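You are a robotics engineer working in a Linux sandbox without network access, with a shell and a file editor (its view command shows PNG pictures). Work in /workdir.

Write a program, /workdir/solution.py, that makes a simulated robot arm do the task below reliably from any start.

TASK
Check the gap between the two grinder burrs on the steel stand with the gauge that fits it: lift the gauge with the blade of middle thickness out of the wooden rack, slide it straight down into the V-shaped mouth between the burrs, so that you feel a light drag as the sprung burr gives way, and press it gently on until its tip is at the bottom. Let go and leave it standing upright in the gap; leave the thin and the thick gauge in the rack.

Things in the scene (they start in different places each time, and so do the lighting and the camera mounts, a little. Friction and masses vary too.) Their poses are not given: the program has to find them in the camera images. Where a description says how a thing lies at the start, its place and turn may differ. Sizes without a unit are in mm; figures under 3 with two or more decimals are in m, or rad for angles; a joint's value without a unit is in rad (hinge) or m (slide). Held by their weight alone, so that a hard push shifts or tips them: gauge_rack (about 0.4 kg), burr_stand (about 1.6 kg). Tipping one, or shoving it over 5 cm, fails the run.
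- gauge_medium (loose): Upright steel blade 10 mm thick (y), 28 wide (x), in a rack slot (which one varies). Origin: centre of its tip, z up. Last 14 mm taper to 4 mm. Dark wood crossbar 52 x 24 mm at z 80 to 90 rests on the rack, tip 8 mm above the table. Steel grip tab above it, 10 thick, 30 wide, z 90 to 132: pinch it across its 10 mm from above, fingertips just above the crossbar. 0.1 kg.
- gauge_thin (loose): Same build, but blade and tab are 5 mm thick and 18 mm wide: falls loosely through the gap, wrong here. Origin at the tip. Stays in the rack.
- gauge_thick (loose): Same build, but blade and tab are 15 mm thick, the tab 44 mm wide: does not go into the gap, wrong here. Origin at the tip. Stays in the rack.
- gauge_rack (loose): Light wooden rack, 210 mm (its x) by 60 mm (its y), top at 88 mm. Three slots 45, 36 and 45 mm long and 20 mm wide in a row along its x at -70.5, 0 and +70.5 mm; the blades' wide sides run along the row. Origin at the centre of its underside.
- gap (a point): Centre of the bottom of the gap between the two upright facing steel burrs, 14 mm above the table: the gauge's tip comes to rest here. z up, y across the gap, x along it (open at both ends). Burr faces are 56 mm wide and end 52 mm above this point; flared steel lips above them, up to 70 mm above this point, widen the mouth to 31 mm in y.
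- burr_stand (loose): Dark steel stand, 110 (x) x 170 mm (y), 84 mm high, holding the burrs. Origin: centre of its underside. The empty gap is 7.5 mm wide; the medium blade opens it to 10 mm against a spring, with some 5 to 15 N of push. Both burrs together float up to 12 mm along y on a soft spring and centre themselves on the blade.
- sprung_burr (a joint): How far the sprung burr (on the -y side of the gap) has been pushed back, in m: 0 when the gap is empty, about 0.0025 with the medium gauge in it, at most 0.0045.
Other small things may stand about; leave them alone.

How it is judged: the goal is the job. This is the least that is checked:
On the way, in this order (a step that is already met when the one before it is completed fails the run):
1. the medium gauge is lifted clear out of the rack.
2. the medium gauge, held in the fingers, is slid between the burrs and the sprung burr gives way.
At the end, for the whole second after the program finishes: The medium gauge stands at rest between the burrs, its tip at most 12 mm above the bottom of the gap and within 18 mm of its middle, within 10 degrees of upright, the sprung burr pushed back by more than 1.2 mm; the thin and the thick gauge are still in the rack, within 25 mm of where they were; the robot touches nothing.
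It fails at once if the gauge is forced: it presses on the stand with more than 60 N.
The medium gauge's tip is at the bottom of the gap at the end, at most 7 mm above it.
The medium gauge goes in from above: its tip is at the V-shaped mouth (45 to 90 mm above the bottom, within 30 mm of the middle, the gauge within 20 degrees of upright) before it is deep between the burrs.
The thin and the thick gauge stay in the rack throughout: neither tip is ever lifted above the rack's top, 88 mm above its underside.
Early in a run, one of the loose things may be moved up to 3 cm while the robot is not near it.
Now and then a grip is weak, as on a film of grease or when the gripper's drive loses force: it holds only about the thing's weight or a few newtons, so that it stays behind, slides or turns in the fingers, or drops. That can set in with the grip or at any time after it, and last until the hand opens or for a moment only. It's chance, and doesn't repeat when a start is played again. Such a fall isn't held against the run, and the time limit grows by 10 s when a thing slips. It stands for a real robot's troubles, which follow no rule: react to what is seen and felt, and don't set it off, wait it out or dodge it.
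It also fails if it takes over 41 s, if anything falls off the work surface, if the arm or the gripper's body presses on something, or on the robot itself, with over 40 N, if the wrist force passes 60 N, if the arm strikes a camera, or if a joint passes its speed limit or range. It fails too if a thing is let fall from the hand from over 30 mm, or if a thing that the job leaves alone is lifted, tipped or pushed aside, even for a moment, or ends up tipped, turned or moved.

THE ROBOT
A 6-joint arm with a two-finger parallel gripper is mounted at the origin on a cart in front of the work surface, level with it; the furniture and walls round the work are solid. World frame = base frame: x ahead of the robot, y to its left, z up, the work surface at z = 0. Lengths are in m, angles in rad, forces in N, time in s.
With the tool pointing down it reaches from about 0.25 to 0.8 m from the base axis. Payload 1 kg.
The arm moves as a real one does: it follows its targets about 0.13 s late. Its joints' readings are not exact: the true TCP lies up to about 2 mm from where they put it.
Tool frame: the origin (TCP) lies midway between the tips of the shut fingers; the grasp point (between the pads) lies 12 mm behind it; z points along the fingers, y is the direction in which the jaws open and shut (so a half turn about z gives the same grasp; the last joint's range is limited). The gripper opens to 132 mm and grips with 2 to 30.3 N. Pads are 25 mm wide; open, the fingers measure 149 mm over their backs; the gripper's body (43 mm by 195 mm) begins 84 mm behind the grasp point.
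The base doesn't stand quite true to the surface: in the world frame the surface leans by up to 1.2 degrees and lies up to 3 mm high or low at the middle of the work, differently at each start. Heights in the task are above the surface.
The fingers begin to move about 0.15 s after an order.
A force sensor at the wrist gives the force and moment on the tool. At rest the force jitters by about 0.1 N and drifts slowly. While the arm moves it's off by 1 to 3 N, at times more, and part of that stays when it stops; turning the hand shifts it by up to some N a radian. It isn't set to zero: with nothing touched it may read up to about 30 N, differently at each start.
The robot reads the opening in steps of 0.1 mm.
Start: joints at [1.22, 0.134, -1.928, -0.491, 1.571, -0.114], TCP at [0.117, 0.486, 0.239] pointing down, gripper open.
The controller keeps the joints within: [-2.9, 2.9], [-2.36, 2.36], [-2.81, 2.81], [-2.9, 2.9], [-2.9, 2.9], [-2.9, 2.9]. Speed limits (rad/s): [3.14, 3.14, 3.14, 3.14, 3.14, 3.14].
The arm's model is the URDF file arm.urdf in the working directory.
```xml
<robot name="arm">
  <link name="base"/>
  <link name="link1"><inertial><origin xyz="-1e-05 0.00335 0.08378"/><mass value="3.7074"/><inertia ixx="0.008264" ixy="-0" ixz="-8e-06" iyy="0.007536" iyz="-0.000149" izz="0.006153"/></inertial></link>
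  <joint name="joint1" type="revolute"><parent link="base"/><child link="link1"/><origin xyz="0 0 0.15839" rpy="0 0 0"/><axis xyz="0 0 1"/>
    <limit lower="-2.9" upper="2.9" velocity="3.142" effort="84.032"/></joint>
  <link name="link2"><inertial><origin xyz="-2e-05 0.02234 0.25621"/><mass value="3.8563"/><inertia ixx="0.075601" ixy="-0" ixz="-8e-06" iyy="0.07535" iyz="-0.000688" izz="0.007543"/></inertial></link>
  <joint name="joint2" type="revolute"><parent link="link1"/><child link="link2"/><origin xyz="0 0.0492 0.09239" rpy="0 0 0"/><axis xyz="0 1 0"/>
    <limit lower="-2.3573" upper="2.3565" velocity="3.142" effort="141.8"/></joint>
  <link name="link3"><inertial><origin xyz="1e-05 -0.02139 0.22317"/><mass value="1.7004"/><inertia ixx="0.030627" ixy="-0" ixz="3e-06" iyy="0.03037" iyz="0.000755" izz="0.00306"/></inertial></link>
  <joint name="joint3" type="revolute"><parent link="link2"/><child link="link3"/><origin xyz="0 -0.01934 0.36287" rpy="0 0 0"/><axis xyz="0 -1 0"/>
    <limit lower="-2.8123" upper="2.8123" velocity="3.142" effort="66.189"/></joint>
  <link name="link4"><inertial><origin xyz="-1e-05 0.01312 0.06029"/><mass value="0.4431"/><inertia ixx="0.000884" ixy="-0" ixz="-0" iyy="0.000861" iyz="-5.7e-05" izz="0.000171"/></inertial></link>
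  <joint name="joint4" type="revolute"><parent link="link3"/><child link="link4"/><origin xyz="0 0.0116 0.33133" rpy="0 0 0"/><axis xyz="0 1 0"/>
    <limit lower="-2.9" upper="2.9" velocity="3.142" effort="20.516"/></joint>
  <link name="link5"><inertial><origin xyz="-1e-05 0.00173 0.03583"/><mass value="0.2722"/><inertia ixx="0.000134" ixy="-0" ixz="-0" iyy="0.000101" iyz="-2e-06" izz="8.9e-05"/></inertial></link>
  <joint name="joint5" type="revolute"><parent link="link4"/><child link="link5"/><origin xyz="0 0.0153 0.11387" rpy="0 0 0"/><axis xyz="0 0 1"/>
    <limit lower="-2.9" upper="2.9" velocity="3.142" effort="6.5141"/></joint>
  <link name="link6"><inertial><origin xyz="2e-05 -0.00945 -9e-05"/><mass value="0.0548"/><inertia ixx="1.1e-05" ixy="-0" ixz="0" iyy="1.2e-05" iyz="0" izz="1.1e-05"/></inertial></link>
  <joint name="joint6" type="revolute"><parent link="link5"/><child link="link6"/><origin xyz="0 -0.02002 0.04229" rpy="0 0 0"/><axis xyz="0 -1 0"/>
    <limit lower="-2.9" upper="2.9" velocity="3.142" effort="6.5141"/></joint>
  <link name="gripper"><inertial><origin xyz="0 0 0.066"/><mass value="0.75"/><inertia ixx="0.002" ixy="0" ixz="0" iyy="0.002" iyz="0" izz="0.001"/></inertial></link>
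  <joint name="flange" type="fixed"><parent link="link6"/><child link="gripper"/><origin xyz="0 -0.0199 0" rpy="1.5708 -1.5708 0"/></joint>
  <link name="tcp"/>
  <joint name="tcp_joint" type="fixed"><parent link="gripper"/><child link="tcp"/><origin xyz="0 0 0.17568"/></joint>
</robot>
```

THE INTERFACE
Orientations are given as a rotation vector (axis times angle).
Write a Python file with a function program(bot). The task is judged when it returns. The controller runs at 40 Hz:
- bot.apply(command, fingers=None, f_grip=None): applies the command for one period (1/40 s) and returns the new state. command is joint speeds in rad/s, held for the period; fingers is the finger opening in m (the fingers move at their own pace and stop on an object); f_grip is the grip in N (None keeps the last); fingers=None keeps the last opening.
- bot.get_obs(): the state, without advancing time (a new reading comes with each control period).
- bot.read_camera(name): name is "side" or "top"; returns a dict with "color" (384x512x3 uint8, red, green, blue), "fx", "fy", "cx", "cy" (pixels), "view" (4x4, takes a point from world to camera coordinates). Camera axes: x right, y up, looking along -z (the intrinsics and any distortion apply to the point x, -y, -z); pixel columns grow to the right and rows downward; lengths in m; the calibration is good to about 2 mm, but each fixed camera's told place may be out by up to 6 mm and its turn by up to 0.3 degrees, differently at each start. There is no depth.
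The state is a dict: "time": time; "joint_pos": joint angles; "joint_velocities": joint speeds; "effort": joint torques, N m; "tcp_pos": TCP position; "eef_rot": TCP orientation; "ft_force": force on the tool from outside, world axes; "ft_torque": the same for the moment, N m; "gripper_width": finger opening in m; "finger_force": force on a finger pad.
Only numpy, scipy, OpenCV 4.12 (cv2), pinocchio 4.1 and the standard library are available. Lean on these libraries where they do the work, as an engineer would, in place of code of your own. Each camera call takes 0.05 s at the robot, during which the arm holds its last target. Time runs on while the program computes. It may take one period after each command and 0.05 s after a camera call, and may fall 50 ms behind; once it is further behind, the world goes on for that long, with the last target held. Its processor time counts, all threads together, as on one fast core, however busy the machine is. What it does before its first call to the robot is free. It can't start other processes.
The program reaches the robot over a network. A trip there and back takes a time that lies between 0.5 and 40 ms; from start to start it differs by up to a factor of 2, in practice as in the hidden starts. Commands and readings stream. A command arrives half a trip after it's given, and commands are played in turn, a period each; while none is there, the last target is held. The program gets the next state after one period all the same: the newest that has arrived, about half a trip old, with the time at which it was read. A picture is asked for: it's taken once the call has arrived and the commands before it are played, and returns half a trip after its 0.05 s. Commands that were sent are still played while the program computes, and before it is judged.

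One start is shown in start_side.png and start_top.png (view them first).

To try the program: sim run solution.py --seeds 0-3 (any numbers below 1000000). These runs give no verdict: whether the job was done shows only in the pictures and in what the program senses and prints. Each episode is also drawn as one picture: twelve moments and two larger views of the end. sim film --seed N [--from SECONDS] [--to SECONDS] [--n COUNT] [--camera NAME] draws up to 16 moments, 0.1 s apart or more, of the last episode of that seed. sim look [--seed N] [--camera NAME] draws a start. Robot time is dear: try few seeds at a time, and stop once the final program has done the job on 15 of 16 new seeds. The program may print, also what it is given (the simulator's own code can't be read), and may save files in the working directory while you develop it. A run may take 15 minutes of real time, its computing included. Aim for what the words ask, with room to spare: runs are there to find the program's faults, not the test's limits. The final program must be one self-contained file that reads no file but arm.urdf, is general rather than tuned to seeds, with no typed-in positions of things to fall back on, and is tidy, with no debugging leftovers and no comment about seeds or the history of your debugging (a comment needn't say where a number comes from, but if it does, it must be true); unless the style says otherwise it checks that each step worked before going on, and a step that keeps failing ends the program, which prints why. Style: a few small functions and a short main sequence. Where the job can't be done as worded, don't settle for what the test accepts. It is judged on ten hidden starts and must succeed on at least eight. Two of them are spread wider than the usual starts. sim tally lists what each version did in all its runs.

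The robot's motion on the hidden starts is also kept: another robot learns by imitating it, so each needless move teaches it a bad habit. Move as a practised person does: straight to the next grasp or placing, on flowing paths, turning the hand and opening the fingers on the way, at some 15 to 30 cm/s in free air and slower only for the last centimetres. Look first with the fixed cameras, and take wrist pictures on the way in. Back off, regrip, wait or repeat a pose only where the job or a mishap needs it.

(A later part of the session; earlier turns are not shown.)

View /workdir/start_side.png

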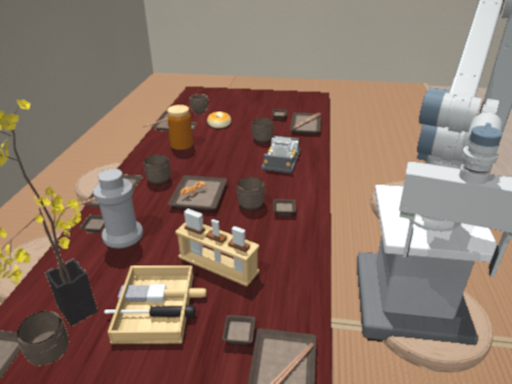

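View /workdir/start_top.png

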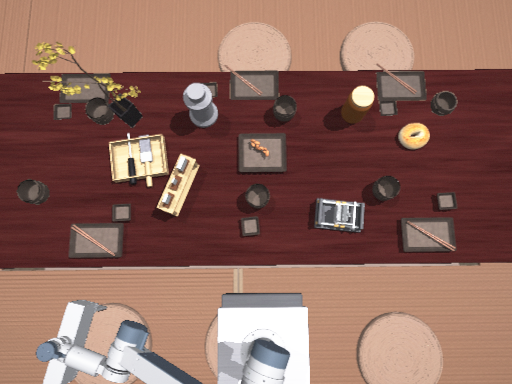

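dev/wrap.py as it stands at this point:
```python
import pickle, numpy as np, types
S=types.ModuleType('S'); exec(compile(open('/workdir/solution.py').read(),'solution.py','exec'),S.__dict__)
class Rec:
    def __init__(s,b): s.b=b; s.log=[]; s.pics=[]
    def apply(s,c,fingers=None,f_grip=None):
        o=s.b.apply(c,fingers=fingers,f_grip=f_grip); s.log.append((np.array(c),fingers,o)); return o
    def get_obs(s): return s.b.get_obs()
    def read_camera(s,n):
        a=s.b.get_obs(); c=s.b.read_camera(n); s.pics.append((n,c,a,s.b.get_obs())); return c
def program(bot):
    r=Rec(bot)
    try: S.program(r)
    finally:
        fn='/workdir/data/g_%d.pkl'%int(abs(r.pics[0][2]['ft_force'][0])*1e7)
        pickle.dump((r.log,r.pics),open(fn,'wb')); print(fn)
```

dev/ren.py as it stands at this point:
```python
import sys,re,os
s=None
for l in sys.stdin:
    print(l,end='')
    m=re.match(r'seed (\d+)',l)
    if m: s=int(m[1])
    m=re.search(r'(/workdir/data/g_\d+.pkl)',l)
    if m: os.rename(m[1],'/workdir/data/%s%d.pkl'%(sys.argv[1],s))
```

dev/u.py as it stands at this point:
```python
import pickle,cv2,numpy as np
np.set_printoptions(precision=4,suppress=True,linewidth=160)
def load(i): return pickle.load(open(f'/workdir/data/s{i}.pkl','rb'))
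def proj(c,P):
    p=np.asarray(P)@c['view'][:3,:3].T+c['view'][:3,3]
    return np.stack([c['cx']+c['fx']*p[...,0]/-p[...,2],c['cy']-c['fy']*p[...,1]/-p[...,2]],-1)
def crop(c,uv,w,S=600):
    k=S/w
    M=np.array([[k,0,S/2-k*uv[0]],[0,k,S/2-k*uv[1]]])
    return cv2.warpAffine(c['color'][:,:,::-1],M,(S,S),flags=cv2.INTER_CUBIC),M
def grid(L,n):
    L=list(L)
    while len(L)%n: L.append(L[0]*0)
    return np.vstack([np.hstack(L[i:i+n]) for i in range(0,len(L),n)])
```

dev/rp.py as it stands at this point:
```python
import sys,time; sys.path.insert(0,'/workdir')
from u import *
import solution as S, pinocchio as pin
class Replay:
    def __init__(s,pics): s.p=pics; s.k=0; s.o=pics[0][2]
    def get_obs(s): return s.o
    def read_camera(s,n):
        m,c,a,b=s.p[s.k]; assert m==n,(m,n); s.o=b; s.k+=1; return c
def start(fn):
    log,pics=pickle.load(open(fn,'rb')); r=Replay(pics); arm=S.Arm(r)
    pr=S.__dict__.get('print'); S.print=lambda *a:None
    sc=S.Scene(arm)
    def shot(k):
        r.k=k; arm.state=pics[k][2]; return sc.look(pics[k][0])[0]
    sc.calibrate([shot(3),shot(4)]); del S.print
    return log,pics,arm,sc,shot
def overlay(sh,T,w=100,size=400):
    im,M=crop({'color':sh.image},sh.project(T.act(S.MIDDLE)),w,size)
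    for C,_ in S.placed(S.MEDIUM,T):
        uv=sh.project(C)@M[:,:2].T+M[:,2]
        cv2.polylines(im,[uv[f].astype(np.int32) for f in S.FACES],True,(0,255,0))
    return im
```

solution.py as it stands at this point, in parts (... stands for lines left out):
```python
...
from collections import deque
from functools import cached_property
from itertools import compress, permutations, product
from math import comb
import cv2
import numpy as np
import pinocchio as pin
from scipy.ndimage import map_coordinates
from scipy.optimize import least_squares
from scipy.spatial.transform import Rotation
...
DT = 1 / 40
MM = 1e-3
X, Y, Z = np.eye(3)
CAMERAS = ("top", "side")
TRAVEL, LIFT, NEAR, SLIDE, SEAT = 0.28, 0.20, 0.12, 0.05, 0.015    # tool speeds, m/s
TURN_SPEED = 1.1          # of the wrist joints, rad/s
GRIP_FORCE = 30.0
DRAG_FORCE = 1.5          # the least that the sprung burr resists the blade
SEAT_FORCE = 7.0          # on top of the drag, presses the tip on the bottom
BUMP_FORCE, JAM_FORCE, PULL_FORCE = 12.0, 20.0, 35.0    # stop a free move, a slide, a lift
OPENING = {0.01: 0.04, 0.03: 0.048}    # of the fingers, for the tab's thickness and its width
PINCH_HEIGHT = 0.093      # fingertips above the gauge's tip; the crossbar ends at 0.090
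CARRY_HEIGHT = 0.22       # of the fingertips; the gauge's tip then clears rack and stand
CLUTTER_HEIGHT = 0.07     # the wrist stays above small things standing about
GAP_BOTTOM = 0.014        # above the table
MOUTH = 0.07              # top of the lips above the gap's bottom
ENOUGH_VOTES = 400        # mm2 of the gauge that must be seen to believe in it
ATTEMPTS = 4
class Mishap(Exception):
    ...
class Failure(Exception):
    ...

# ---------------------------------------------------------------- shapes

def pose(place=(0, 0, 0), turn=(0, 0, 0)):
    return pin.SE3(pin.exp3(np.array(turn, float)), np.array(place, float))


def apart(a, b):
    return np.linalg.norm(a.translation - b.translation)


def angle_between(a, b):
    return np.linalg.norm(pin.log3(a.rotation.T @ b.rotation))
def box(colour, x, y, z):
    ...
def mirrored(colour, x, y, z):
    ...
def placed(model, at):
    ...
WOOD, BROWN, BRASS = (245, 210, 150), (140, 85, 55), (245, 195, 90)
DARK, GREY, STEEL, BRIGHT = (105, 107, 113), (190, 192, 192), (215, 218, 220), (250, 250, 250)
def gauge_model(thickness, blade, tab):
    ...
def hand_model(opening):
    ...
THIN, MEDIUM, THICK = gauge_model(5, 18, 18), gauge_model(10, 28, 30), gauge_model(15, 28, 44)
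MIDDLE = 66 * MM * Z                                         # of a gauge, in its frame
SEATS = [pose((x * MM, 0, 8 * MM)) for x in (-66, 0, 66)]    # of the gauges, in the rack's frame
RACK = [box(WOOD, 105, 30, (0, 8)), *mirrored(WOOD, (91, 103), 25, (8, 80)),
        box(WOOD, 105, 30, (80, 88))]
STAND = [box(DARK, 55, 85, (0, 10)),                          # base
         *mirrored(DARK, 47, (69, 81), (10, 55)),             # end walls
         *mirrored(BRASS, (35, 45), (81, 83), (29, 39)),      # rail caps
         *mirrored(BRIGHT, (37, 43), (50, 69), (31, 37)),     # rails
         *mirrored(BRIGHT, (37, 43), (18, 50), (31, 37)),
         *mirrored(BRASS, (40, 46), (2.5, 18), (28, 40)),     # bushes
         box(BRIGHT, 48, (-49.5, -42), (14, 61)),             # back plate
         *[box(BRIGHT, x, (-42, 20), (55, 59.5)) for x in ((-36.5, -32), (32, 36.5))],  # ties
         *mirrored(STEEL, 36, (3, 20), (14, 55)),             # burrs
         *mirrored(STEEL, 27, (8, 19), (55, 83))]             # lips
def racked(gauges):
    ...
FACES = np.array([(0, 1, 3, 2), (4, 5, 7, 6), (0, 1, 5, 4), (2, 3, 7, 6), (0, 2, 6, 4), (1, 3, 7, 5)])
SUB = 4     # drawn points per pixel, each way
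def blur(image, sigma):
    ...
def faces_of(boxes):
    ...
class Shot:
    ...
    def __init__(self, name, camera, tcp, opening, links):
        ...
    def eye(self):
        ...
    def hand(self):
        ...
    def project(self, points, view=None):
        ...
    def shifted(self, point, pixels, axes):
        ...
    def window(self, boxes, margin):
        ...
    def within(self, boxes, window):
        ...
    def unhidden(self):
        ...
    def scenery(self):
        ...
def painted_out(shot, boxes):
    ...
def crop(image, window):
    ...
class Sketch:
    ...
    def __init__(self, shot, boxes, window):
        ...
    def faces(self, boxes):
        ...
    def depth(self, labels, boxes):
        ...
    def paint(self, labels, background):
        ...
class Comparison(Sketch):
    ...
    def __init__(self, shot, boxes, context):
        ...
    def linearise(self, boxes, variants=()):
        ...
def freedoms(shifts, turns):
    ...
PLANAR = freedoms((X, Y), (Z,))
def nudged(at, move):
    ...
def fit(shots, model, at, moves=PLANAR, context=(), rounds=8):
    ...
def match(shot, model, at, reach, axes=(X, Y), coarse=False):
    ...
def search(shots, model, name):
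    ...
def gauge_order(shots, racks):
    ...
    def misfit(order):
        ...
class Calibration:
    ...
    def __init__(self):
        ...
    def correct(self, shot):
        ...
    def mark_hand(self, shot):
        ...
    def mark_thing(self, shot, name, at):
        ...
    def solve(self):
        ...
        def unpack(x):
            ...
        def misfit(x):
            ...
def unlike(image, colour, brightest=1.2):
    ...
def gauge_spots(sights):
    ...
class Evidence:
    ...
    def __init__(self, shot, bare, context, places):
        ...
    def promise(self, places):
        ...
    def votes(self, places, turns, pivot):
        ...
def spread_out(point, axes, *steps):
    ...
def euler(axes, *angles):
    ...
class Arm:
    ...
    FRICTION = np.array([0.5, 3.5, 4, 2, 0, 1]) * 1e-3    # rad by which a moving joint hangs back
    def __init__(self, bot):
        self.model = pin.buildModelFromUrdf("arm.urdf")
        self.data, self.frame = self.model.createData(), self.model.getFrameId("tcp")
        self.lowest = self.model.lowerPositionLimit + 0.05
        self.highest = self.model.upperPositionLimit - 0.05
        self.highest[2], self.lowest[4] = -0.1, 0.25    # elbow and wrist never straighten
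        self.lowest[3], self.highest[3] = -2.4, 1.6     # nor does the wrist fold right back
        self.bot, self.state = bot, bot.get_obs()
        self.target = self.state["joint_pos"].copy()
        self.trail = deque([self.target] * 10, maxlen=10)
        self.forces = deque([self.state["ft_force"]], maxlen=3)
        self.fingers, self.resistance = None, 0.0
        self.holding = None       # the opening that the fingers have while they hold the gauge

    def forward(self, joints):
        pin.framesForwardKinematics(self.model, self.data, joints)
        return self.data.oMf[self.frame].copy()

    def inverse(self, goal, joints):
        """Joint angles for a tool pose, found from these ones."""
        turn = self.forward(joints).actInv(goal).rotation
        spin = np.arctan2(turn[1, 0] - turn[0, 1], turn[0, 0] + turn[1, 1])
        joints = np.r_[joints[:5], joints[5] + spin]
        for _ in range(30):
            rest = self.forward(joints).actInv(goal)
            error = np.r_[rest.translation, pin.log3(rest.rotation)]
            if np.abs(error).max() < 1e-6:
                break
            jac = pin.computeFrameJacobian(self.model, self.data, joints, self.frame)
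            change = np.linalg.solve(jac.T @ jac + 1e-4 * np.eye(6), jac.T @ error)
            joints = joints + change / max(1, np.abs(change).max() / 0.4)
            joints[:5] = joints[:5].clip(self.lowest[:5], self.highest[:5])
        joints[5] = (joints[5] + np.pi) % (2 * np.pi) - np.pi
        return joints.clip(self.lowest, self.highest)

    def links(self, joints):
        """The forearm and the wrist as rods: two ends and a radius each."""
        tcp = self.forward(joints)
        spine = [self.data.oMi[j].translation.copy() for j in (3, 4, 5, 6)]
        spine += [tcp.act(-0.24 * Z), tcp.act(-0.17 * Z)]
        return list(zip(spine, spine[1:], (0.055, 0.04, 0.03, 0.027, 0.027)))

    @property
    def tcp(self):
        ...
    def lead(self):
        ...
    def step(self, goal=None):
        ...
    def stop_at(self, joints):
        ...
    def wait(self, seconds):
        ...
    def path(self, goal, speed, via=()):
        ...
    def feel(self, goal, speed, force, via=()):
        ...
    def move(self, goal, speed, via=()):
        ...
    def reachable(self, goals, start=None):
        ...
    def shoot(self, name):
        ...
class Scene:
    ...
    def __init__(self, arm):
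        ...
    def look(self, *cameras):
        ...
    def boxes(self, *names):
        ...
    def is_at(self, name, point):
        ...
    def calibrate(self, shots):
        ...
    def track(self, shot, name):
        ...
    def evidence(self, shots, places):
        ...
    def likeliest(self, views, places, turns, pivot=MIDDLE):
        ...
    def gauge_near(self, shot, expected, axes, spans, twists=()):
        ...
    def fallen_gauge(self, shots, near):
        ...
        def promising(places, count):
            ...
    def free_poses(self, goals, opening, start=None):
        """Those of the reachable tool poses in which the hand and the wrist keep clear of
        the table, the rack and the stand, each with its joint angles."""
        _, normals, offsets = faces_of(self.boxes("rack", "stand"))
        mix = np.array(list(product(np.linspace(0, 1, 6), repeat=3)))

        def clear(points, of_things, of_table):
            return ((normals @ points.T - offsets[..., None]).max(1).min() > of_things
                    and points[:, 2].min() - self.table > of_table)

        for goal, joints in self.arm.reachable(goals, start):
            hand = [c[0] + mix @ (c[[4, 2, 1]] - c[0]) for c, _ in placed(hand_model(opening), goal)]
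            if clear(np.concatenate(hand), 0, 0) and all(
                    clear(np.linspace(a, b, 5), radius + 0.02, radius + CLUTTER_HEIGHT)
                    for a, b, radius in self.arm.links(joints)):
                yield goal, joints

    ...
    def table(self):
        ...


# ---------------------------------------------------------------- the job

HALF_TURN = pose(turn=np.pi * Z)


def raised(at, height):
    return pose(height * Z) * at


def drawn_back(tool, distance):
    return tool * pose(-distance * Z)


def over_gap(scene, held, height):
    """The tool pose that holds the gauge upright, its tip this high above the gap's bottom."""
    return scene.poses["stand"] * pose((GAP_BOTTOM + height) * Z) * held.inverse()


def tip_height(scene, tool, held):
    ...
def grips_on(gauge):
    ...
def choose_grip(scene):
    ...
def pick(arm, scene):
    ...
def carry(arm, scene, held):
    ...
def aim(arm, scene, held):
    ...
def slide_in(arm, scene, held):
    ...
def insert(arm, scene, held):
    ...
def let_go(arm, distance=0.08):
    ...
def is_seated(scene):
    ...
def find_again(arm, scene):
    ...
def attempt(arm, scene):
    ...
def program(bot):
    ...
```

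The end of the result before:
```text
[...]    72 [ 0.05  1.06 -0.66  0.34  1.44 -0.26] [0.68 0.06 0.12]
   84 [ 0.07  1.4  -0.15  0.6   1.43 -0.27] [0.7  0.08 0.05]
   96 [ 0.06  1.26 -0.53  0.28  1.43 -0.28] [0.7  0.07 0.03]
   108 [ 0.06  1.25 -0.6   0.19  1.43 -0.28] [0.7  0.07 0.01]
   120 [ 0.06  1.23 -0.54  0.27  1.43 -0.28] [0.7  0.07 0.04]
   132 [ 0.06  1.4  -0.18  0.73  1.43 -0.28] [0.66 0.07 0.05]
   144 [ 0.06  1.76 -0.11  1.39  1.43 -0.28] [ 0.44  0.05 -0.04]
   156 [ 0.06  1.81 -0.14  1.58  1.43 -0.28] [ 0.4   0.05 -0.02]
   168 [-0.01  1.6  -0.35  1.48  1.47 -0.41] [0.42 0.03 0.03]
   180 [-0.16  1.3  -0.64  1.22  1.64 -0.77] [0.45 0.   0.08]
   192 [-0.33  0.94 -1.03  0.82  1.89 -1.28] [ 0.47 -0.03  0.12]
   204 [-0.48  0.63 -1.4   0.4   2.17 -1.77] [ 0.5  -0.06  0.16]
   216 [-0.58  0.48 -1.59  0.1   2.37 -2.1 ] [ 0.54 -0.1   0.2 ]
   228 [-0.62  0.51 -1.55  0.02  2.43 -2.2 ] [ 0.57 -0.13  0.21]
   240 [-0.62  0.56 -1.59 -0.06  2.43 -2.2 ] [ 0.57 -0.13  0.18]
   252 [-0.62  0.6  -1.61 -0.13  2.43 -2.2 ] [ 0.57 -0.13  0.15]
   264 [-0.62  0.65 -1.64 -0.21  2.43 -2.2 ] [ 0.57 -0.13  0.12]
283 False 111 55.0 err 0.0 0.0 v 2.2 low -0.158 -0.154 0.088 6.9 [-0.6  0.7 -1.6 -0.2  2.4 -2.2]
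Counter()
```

```bash
cd /workdir && python - <<'E'
s=open('solution.py').read()
old=s[s.index('    def inverse(self, goal, joints):'):s.index('    def links(self, joints):')]
new='''    def inverse(self, goal, joints):
        """Joint angles for a tool pose, or as near to it as the arm gets, found from these."""
        turn = self.forward(joints).actInv(goal).rotation
        spin = np.arctan2(turn[1, 0] - turn[0, 1], turn[0, 0] + turn[1, 1])
        joints = np.r_[joints[:5], joints[5] + spin]
        for _ in range(30):
            rest = self.forward(joints).actInv(goal)
            error = np.r_[rest.translation, pin.log3(rest.rotation)]
            jac = pin.computeFrameJacobian(self.model, self.data, joints, self.frame)
            pull = (jac.T @ error)[:5]
            jac[:, :5] *= np.where(pull > 0, joints[:5] < self.highest[:5], joints[:5] > self.lowest[:5])
            change = np.linalg.solve(jac.T @ jac + 1e-4 * np.eye(6), jac.T @ error)
            if np.abs(change).max() < 1e-5:
                break
            joints = joints + change / max(1, np.abs(change).max() / 0.4)
            joints[:5] = joints[:5].clip(self.lowest[:5], self.highest[:5])
        joints[5] = (joints[5] + np.pi) % (2 * np.pi) - np.pi
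        return joints.clip(self.lowest, self.highest)

'''
s=s.replace(old,new)
s=s.replace("self.highest[2], self.lowest[4] = -0.1, 0.25 ","self.highest[2], self.lowest[4] = -0.3, 0.25 ")
s=s.replace('''        """Those of the reachable tool poses in which the hand and the wrist keep clear of
        the table, the rack and the stand, each with its joint angles."""''','''        """Those of the tool poses that the arm can come down to and in which the hand and the
        wrist keep clear of the table, the rack and the stand, each with its joint angles."""''')
s=s.replace('''            if clear(np.concatenate(hand), 0, 0) and all(
                    clear(np.linspace(a, b, 5), radius + 0.02, radius + CLUTTER_HEIGHT)
                    for a, b, radius in self.arm.links(joints)):
                yield goal, joints''','''            if (clear(np.concatenate(hand), 0, 0)
                    and all(clear(np.linspace(a, b, 5), radius + 0.02, radius + CLUTTER_HEIGHT)
                            for a, b, radius in self.arm.links(joints))
                    and self.arm.reachable([raised(drawn_back(goal, 0.06), 0.06)], joints)):
                yield goal, joints''')
helpers=s[s.index('def raised(at, height):'):s.index('def over_gap(')]
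s=s.replace(helpers,'')
s=s.replace('def apart(a, b):',helpers+'def apart(a, b):')
open('solution.py','w').write(s)
E
cd dev && time python kin.py
```

```text
9 False 82 the hand cannot get at the gauge and bring it to the gap [0.1996 0.1141 0.016 ] [ 0.114  -0.3668  0.016 ]
16 True -42 the hand cannot get at the gauge and bring it to the gap [-0.2031  0.0738  0.0317] [-0.3246 -0.1241  0.0317]
37 False 77 the hand cannot get at the gauge and bring it to the gap [0.2191 0.0694 0.016 ] [ 0.1043 -0.42    0.016 ]
86 False 43 the hand cannot get at the gauge and bring it to the gap [-0.0369  0.1114  0.016 ] [ 0.2239 -0.347   0.016 ]
129 False 117 the hand cannot get at the gauge and bring it to the gap [0.0821 0.2489 0.016 ] [ 0.1589 -0.2637  0.016 ]
139 False 166 the hand cannot get at the gauge and bring it to the gap [-0.0342  0.3002  0.016 ] [-0.0354 -0.0439  0.016 ]
172 True 48 the hand cannot get at the gauge and bring it to the gap [0.2558 0.1079 0.0317] [ 0.2028 -0.3401  0.0317]
224 True -40 the hand cannot get at the gauge and bring it to the gap [-0.3306  0.1401  0.0317] [-0.3074 -0.0394  0.0317]
225 False -79 the hand cannot get at the gauge and bring it to the gap [-0.2271  0.1961  0.016 ] [-0.1362 -0.2989  0.016 ]
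233 False -6 the hand cannot get at the gauge and bring it to the gap [-0.0735  0.072   0.016 ] [-0.1195 -0.2758  0.016 ]
238 False 16 the hand cannot get at the gauge and bring it to the gap [0.0649 0.0846 0.016 ] [-0.0091 -0.3043  0.016 ]
290 False 4 the hand cannot get at the gauge and bring it to the gap [0.0362 0.088  0.016 ] [-0.0909 -0.2759  0.016 ]
Counter({('ok', np.float64(55.0), np.False_): 240, ('ok', np.float64(40.0), np.False_): 29, ('ok', np.float64(68.0), np.False_): 19, 'the hand cannot get at the gauge and bring it to the gap': 12})

real	0m37.158s
user	0m37.560s
sys	0m0.157s
```

```bash
cd /workdir && sim run dev/wrap.py --seeds 20-23 | python dev/ren.py r
```

```text
seed 20: ran (10.52 s, 0.56 s of it while the program computed)
  peaks (forces smoothed over 0.04 s; joint_speed as a share of its limit): {'wrist_N': 9.7, 'joint_speed': 0.19}
  printed:
    rack [0.9, 0.83]
    stand [0.85, 0.92]
    hand top [1.8982 0.5904]
    hand side [-2.7876 -0.5882]
    cal {'rack': array([ 0.4365,  0.225 , -0.0021]), 'stand': array([ 0.4875, -0.2666,  0.0046])}
    gauge in rack [0.0668 0.0011 0.008 ] [0.     0.     0.0288]
    track rack side 0.79 [0. 0. 0.]
    hand top [ 0.5033 -0.4285]
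    hand side [-0.2231 -0.3954]
    cal {'rack': array([ 0.4358,  0.2262, -0.0019]), 'stand': array([ 0.4868, -0.2645,  0.0045])}
    grip 3.2917 0.009855000000000001 29.901500344276428 [-0.0009 -0.0015  0.0016]
    track stand top 0.86 [-0.0004 -0.0257  0.    ]
       fit [-0.0011 -0.0238  0.    ] 0.0013075013039937024
    track stand side 0.91 [0. 0. 0.]
    gauge near 1728 [-0.    -0.    -0.003]
       fit [ 0.0004 -0.      0.001 ] [ 0.     -0.0006  0.    ]
    drag 4.7 False
    stopped 8.2667 0.00017671690694480262
    gauge near 1115 [0.    0.    0.003]
       fit [-0.0024  0.      0.002 ] [-0.      0.0252 -0.    ]
    Done: the medium gauge stands on the bottom of the gap.
    /workdir/data/g_87483590.pkl
seed 21: ran (11.1 s, 1.07 s of it while the program computed)
  peaks (forces smoothed over 0.04 s; joint_speed as a share of its limit): {'wrist_N': 10.54, 'joint_speed': 0.31}
  printed:
    rack [0.93, 0.73]
    stand [0.82, 0.92]
    hand top [-2.5683 -1.6295]
    hand side [2.9892 2.4641]
    cal {'rack': array([ 0.6083,  0.2159, -0.0016]), 'stand': array([ 0.4653, -0.1769,  0.0043])}
    gauge in rack [-0.0003  0.0005  0.008 ] [ 0.     -0.     -0.0531]
    track rack side 0.68 [0. 0. 0.]
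    hand top [0.624  0.0239]
    hand side [0.4623 0.2648]
    cal {'rack': array([ 0.6089,  0.2172, -0.0005]), 'stand': array([ 0.4662, -0.1752,  0.0055])}
    grip 4.15 0.009855000000000001 29.844177067279816 [-0.0003 -0.0011 -0.0006]
    track stand top 0.88 [ 0.0153 -0.0255  0.    ]
       fit [ 0.016  -0.0246  0.    ] -0.001303992159716311
    track stand side 0.94 [0. 0. 0.]
    gauge near 2398 [ 0.003 -0.    -0.   ]
       fit [ 0.0026 -0.      0.0011] [0.     0.0089 0.    ]
    drag 4.8 False
    stopped 8.75 -0.0004919608362412582
    gauge near 1465 [ 0.006 -0.     0.003]
       fit [ 0.0035 -0.      0.0007] [ 0.      0.0103 -0.    ]
    Done: the medium gauge stands on the bottom of the gap.
    /workdir/data/g_51416694.pkl
seed 22: ran (10.02 s, 0.48 s of it while the program computed)
  peaks (forces smoothed over 0.04 s; joint_speed as a share of its limit): {'wrist_N': 12.26, 'joint_speed': 0.23}
  printed:
    rack [0.84, 0.78]
    stand [0.86, 0.93]
    hand top [ 0.4079 -0.0263]
    hand side [ 0.3548 -0.5804]
    cal {'rack': array([ 0.4234,  0.2723, -0.0021]), 'stand': array([ 0.4809, -0.1633, -0.0005])}
    gauge in rack [-0.0659 -0.0008  0.008 ] [0.    0.    0.016]
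    track rack side 0.78 [0. 0. 0.]
    hand top [-0.0101  0.3265]
    hand side [0.5163 0.2726]
    cal {'rack': array([ 0.4245,  0.2723, -0.002 ]), 'stand': array([ 0.4822, -0.1635, -0.    ])}
    grip 2.9083 0.009855000000000001 29.93515580892563 [-0.      0.0005  0.002 ]
    track stand top 0.9 [0. 0. 0.]
    track stand side 0.93 [ 0.0185 -0.0102  0.    ]
       fit [ 0.0177 -0.0099  0.    ] 0.001218329318830336
    gauge near 2072 [0. 0. 0.]
       fit [-0.0012  0.      0.0009] [0.     0.0155 0.    ]
    drag 8.9 False
    stopped 7.75 -0.0006826866630603185
    gauge near 1209 [ 0.003  0.    -0.   ]
       fit [0.0008 0.     0.0002] [-0.      0.0027 -0.    ]
    Done: the medium gauge stands on the bottom of the gap.
    /workdir/data/g_33501286.pkl
seed 23: ran (10.67 s, 0.53 s of it while the program computed)
  peaks (forces smoothed over 0.04 s; joint_speed as a share of its limit): {'wrist_N': 10.44, 'joint_speed': 0.3}
  printed:
    rack [0.92, 0.88]
    stand [0.86, 0.91]
    hand top [ 1.3484 -1.5837]
    hand side [-0.3103 -0.0654]
    cal {'rack': array([ 0.4213,  0.3351, -0.0014]), 'stand': array([ 0.5312, -0.2574,  0.0031])}
    gauge in rack [ 0.0658 -0.0005  0.008 ] [0.     0.     0.0237]
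    track rack side 0.84 [0. 0. 0.]
    hand top [ 0.1249 -0.0599]
    hand side [0.3538 0.3997]
    cal {'rack': array([ 0.4218,  0.3352, -0.0009]), 'stand': array([ 0.5316, -0.257 ,  0.0042])}
    grip 3.1333 0.009855000000000001 29.752865731716156 [-0.0002  0.0005  0.0015]
    track stand top 0.89 [ 0.0082 -0.0224  0.    ]
       fit [ 0.0098 -0.0213  0.    ] -0.0010701452235496376
    track stand side 0.91 [0. 0. 0.]
    gauge near 2895 [ 0.003 -0.    -0.006]
       fit [ 0.0026 -0.     -0.0027] [0.     0.0099 0.    ]
    drag 6.3 False
    stopped 8.3667 -0.0006066178681150367
    gauge near 1452 [0. 0. 0.]
       fit [0.0066 0.     0.0003] [-0.     -0.0468  0.    ]
    Done: the medium gauge stands on the bottom of the gap.
    /workdir/data/g_106357342.pkl
seed 20 drawn, picture: /workdir/pics/film_51_20.png
seed 21 drawn, picture: /workdir/pics/film_51_21.png
seed 22 drawn, picture: /workdir/pics/film_51_22.png
seed 23 drawn, picture: /workdir/pics/film_51_23.png
4 run
```

View /workdir/pics/film_51_21.png

```bash
cd /workdir/dev && cat > sp.py <<'E'
import sys
from u import *
import cv2
H=260;W=1300
rows=[]
for n in sys.argv[1:]:
    log,pics=pickle.load(open(f'/workdir/data/{n}.pkl','rb')); log=[l for l in log if type(l) is tuple]
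    t=np.array([o['time'] for _,_,o in log]); p=np.array([o['tcp_pos'] for _,_,o in log]); f=np.array([o['ft_force'] for _,_,o in log]); w=np.array([o['gripper_width'] for _,_,o in log])
    k=np.r_[True,np.diff(t)>1e-4]; t,p,f,w=t[k],p[k],f[k],w[k]
    v=np.linalg.norm(np.diff(p,axis=0),axis=1)/np.diff(t)
    im=np.full((H,W,3),255,np.uint8); sx=W/max(12,t[-1])
    for s in range(int(t[-1])+2): cv2.line(im,(int(s*sx),0),(int(s*sx),H),(220,220,220)); cv2.putText(im,str(s),(int(s*sx),12),0,.4,(0,0,0))
    for y in (.1,.2,.3): cv2.line(im,(0,int(H-10-y*600)),(W,int(H-10-y*600)),(220,220,220))
    pl=lambda x,y,c:cv2.polylines(im,[np.c_[x*sx,H-10-y].astype(np.int32)],False,c)
    pl(t[1:],v*600,(255,0,0)); pl(t,p[:,2]*600,(0,150,0)); pl(t,(f[:,2]-f[0,2])*8+30,(0,0,255)); pl(t,w*600,(150,150,0))
    for q in pics: cv2.circle(im,(int(q[2]['time']*sx),20),3,(0,0,0),-1)
    cv2.putText(im,n,(W-60,30),0,.6,(0,0,0)); rows.append(im)
cv2.imwrite('/workdir/pics/sp.png',np.vstack(rows))
E
python sp.py r20 r21 r22 r23
```

View /workdir/pics/sp.png

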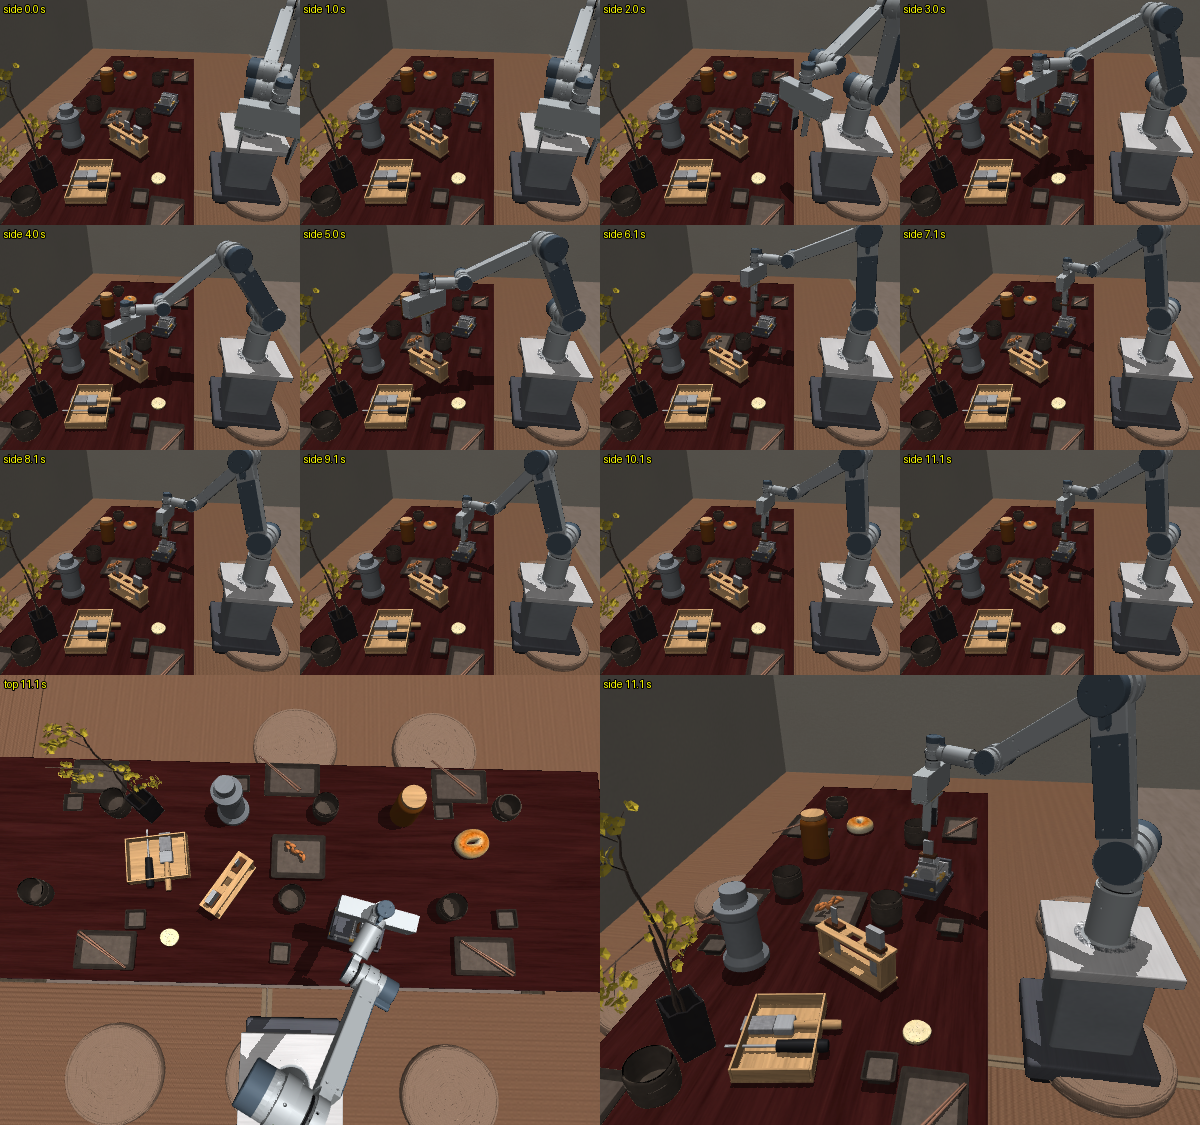

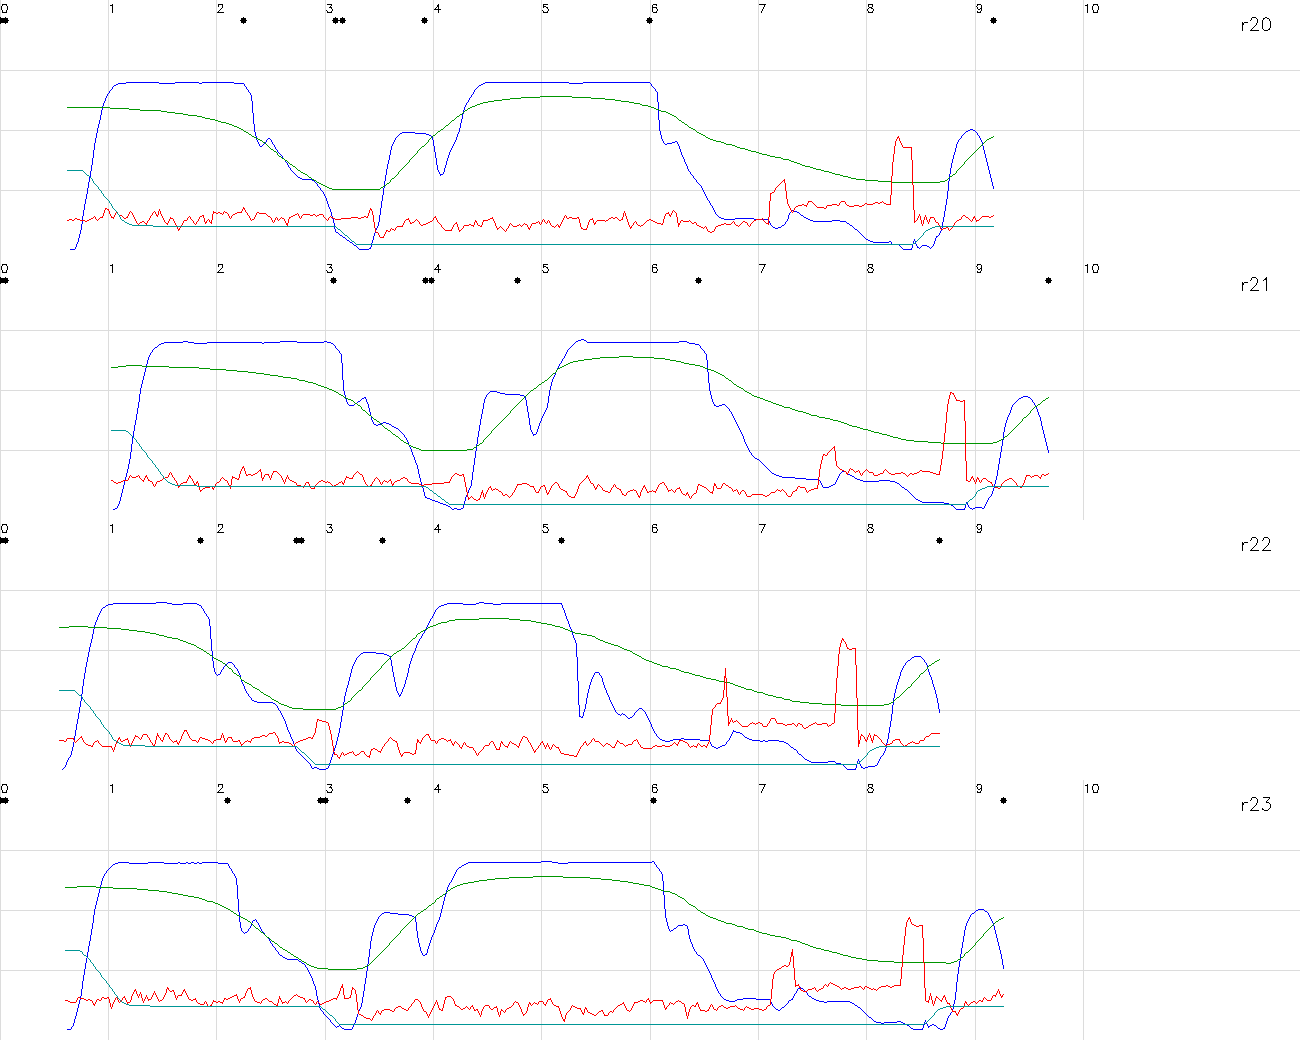

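```bash
cd /workdir/dev && ls ../data; python - <<'E'
import pickle,glob,numpy as np
for fn in sorted(glob.glob('../data/[rd]*.pkl')):
    log,pics=pickle.load(open(fn,'rb')); log=[l for l in log if type(l) is tuple]
    s=[(o['time'],o['finger_force'],o['gripper_width']) for c,f,o in log if f==0.0 and o['gripper_width']<0.0102]
    a=np.array(s)
    if len(a)>3: 
        w=a[3:][(a[3:,1]<25)]
        print(fn,len(a),'weak samples',len(w), w[::max(1,len(w)//5)].round(3).tolist()[:6])
E
```

```bash
cd /workdir/dev && cat > sc.py <<'E'
from rp import *
import glob
for fn in sorted(glob.glob('../data/[rd]*.pkl')):
    log,pics=pickle.load(open(fn,'rb')); out=[]
    S.print=lambda *a: out.append(a) if a[0] in('rack','stand') else None
    sc=S.Scene(S.Arm(Replay(pics))); print(fn,out,[ (T.translation[:2].round(2).tolist(), int(np.degrees(pin.log3(T.rotation)[2]))) for T in sc.poses.values()])
E
python sc.py
```

```text
d10.pkl
d11.pkl
d12.pkl
d13.pkl
d14.pkl
d15.pkl
d16.pkl
d17.pkl
d18.pkl
d19.pkl
h0.pkl
h1.pkl
h2.pkl
h3.pkl
r0.pkl
r1.pkl
r2.pkl
r20.pkl
r21.pkl
r22.pkl
r23.pkl
r3.pkl
r4.pkl
r5.pkl
r6.pkl
r7.pkl
r8.pkl
r9.pkl
s0.pkl
s1.pkl
s10.pkl
s11.pkl
s12.pkl
s13.pkl
s14.pkl
s15.pkl
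s2.pkl
s3.pkl
s4.pkl
s5.pkl
s6.pkl
s7.pkl
s8.pkl
s9.pkl
../data/d10.pkl 27 weak samples 2 [[4.45, 0.0, 0.007], [4.475, 0.0, 0.004]]
../data/d11.pkl 34 weak samples 2 [[4.867, 0.0, 0.007], [4.892, 0.0, 0.004]]
../data/d12.pkl 96 weak samples 2 [[6.217, 0.0, 0.007], [6.242, 0.0, 0.004]]
../data/d13.pkl 84 weak samples 2 [[6.25, 0.0, 0.007], [6.275, 0.0, 0.004]]
../data/d14.pkl 60 weak samples 2 [[5.583, 0.0, 0.007], [5.608, 0.0, 0.004]]
../data/d15.pkl 40 weak samples 2 [[5.108, 0.0, 0.007], [5.133, 0.0, 0.004]]
../data/d16.pkl 123 weak samples 2 [[5.933, 0.0, 0.007], [5.958, 0.0, 0.004]]
../data/d17.pkl 56 weak samples 2 [[5.483, 0.0, 0.007], [5.508, 0.0, 0.004]]
../data/d18.pkl 126 weak samples 4 [[4.708, 13.562, 0.01], [4.733, 9.702, 0.01], [4.758, 8.65, 0.01], [4.783, 8.316, 0.01]]
../data/d19.pkl 222 weak samples 12 [[3.617, 22.501, 0.01], [3.667, 5.101, 0.01], [3.717, 3.831, 0.01], [3.767, 3.704, 0.01], [3.817, 3.693, 0.01], [3.867, 0.0, 0.007]]
../data/r0.pkl 235 weak samples 81 [[5.267, 23.366, 0.01], [5.667, 13.03, 0.01], [6.067, 13.03, 0.01], [6.517, 13.03, 0.01], [6.917, 13.03, 0.01], [7.317, 13.03, 0.01]]
../data/r1.pkl 203 weak samples 0 []
../data/r2.pkl 205 weak samples 0 []
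../data/r20.pkl 196 weak samples 0 []
../data/r21.pkl 181 weak samples 0 []
../data/r22.pkl 188 weak samples 0 []
../data/r23.pkl 206 weak samples 0 []
../data/r3.pkl 226 weak samples 39 [[15.508, 0.0, 0.008], [15.683, 0.349, 0.0], [23.75, 0.341, 0.01], [23.925, 0.0, 0.0], [32.025, 0.0, 0.002], [32.2, 0.0, 0.0]]
../data/r4.pkl 228 weak samples 42 [[14.65, 0.0, 0.008], [14.85, 0.0, 0.0], [22.383, 0.0, 0.003], [22.583, 0.0, 0.0], [30.058, 0.0, 0.001], [30.258, 0.0, 0.0]]
../data/r5.pkl 209 weak samples 0 []
../data/r6.pkl 208 weak samples 0 []
../data/r7.pkl 198 weak samples 0 []
../data/r8.pkl 201 weak samples 42 [[13.842, 0.0, 0.008], [14.042, 0.0, 0.0], [19.733, 0.0, 0.003], [19.933, 0.0, 0.0], [25.45, 0.0, 0.001], [25.65, 0.0, 0.0]]
../data/r9.pkl 218 weak samples 39 [[15.642, 0.0, 0.008], [15.817, 0.0, 0.0], [23.267, 0.0, 0.008], [23.442, 0.0, 0.0], [30.308, 0.0, 0.01], [30.483, 0.0, 0.0]]
```

```text
../data/d10.pkl [('rack', [0.88, 0.8]), ('stand', [0.89, 0.95])] [([0.49, 0.3], 24), ([0.51, -0.3], -12)]
../data/d11.pkl [('rack', [0.92, 0.85]), ('stand', [0.89, 0.89])] [([0.51, 0.23], -11), ([0.42, -0.14], -16)]
../data/d12.pkl [('rack', [0.91, 0.7]), ('stand', [0.9, 0.95])] [([0.42, 0.3], 8), ([0.42, -0.24], -11)]
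../data/d13.pkl [('rack', [0.9, 0.71]), ('stand', [0.91, 0.97])] [([0.62, 0.27], -10), ([0.66, -0.26], -8)]
../data/d14.pkl [('rack', [0.91, 0.72]), ('stand', [0.88, 0.94])] [([0.55, 0.21], 13), ([0.43, -0.31], 12)]
../data/d15.pkl [('rack', [0.88, 0.72]), ('stand', [0.87, 0.86])] [([0.6, 0.15], -6), ([0.47, -0.1], -15)]
../data/d16.pkl [('rack', [0.84, 0.74]), ('stand', [0.83, 0.88])] [([0.45, 0.14], 24), ([0.5, -0.18], -5)]
../data/d17.pkl [('rack', [0.94, 0.78]), ('stand', [0.83, 0.94])] [([0.53, 0.2], 21), ([0.62, -0.27], -5)]
../data/d18.pkl [('rack', [0.86, 0.68]), ('stand', [0.89, 0.93])] [([0.57, 0.25], 6), ([0.48, -0.09], -14)]
../data/d19.pkl [('rack', [0.9, 0.72]), ('stand', [0.87, 0.96])] [([0.58, 0.25], -1), ([0.52, -0.25], -15)]
../data/r0.pkl [('rack', [0.94, 0.68]), ('stand', [0.93, 0.96])] [([0.52, 0.17], 10), ([0.53, -0.29], -17)]
../data/r1.pkl [('rack', [0.85, 0.79]), ('stand', [0.86, 0.94])] [([0.57, 0.22], -14), ([0.43, -0.04], 15)]
../data/r2.pkl [('rack', [0.86, 0.84]), ('stand', [0.87, 0.91])] [([0.64, 0.24], -10), ([0.4, -0.33], -14)]
../data/r20.pkl [('rack', [0.9, 0.83]), ('stand', [0.85, 0.92])] [([0.44, 0.23], 30), ([0.49, -0.27], 0)]
../data/r21.pkl [('rack', [0.93, 0.73]), ('stand', [0.82, 0.92])] [([0.61, 0.22], -32), ([0.47, -0.18], -14)]
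../data/r22.pkl [('rack', [0.84, 0.78]), ('stand', [0.86, 0.93])] [([0.42, 0.27], 24), ([0.48, -0.16], 5)]
../data/r23.pkl [('rack', [0.92, 0.88]), ('stand', [0.86, 0.91])] [([0.42, 0.34], -8), ([0.53, -0.26], -13)]
../data/r3.pkl [('rack', [0.82, 0.78]), ('stand', [0.87, 0.95])] [([0.46, 0.17], 3), ([0.5, -0.25], 2)]
../data/r4.pkl [('rack', [0.9, 0.8]), ('stand', [0.86, 0.93])] [([0.45, 0.21], -8), ([0.49, -0.2], -14)]
../data/r5.pkl [('rack', [0.78, 0.79]), ('stand', [0.84, 0.92])] [([0.54, 0.3], -22), ([0.59, -0.29], -7)]
../data/r6.pkl [('rack', [0.92, 0.77]), ('stand', [0.81, 0.95])] [([0.49, 0.23], 9), ([0.53, -0.33], -3)]
../data/r7.pkl [('rack', [0.89, 0.73]), ('stand', [0.88, 0.93])] [([0.52, 0.26], 0), ([0.41, -0.24], -9)]
../data/r8.pkl [('rack', [0.92, 0.77]), ('stand', [0.93, 0.79])] [([0.5, 0.09], -29), ([0.47, -0.18], 9)]
../data/r9.pkl [('rack', [0.84, 0.77]), ('stand', [0.88, 0.95])] [([0.64, 0.17], -3), ([0.57, -0.24], 9)]
```

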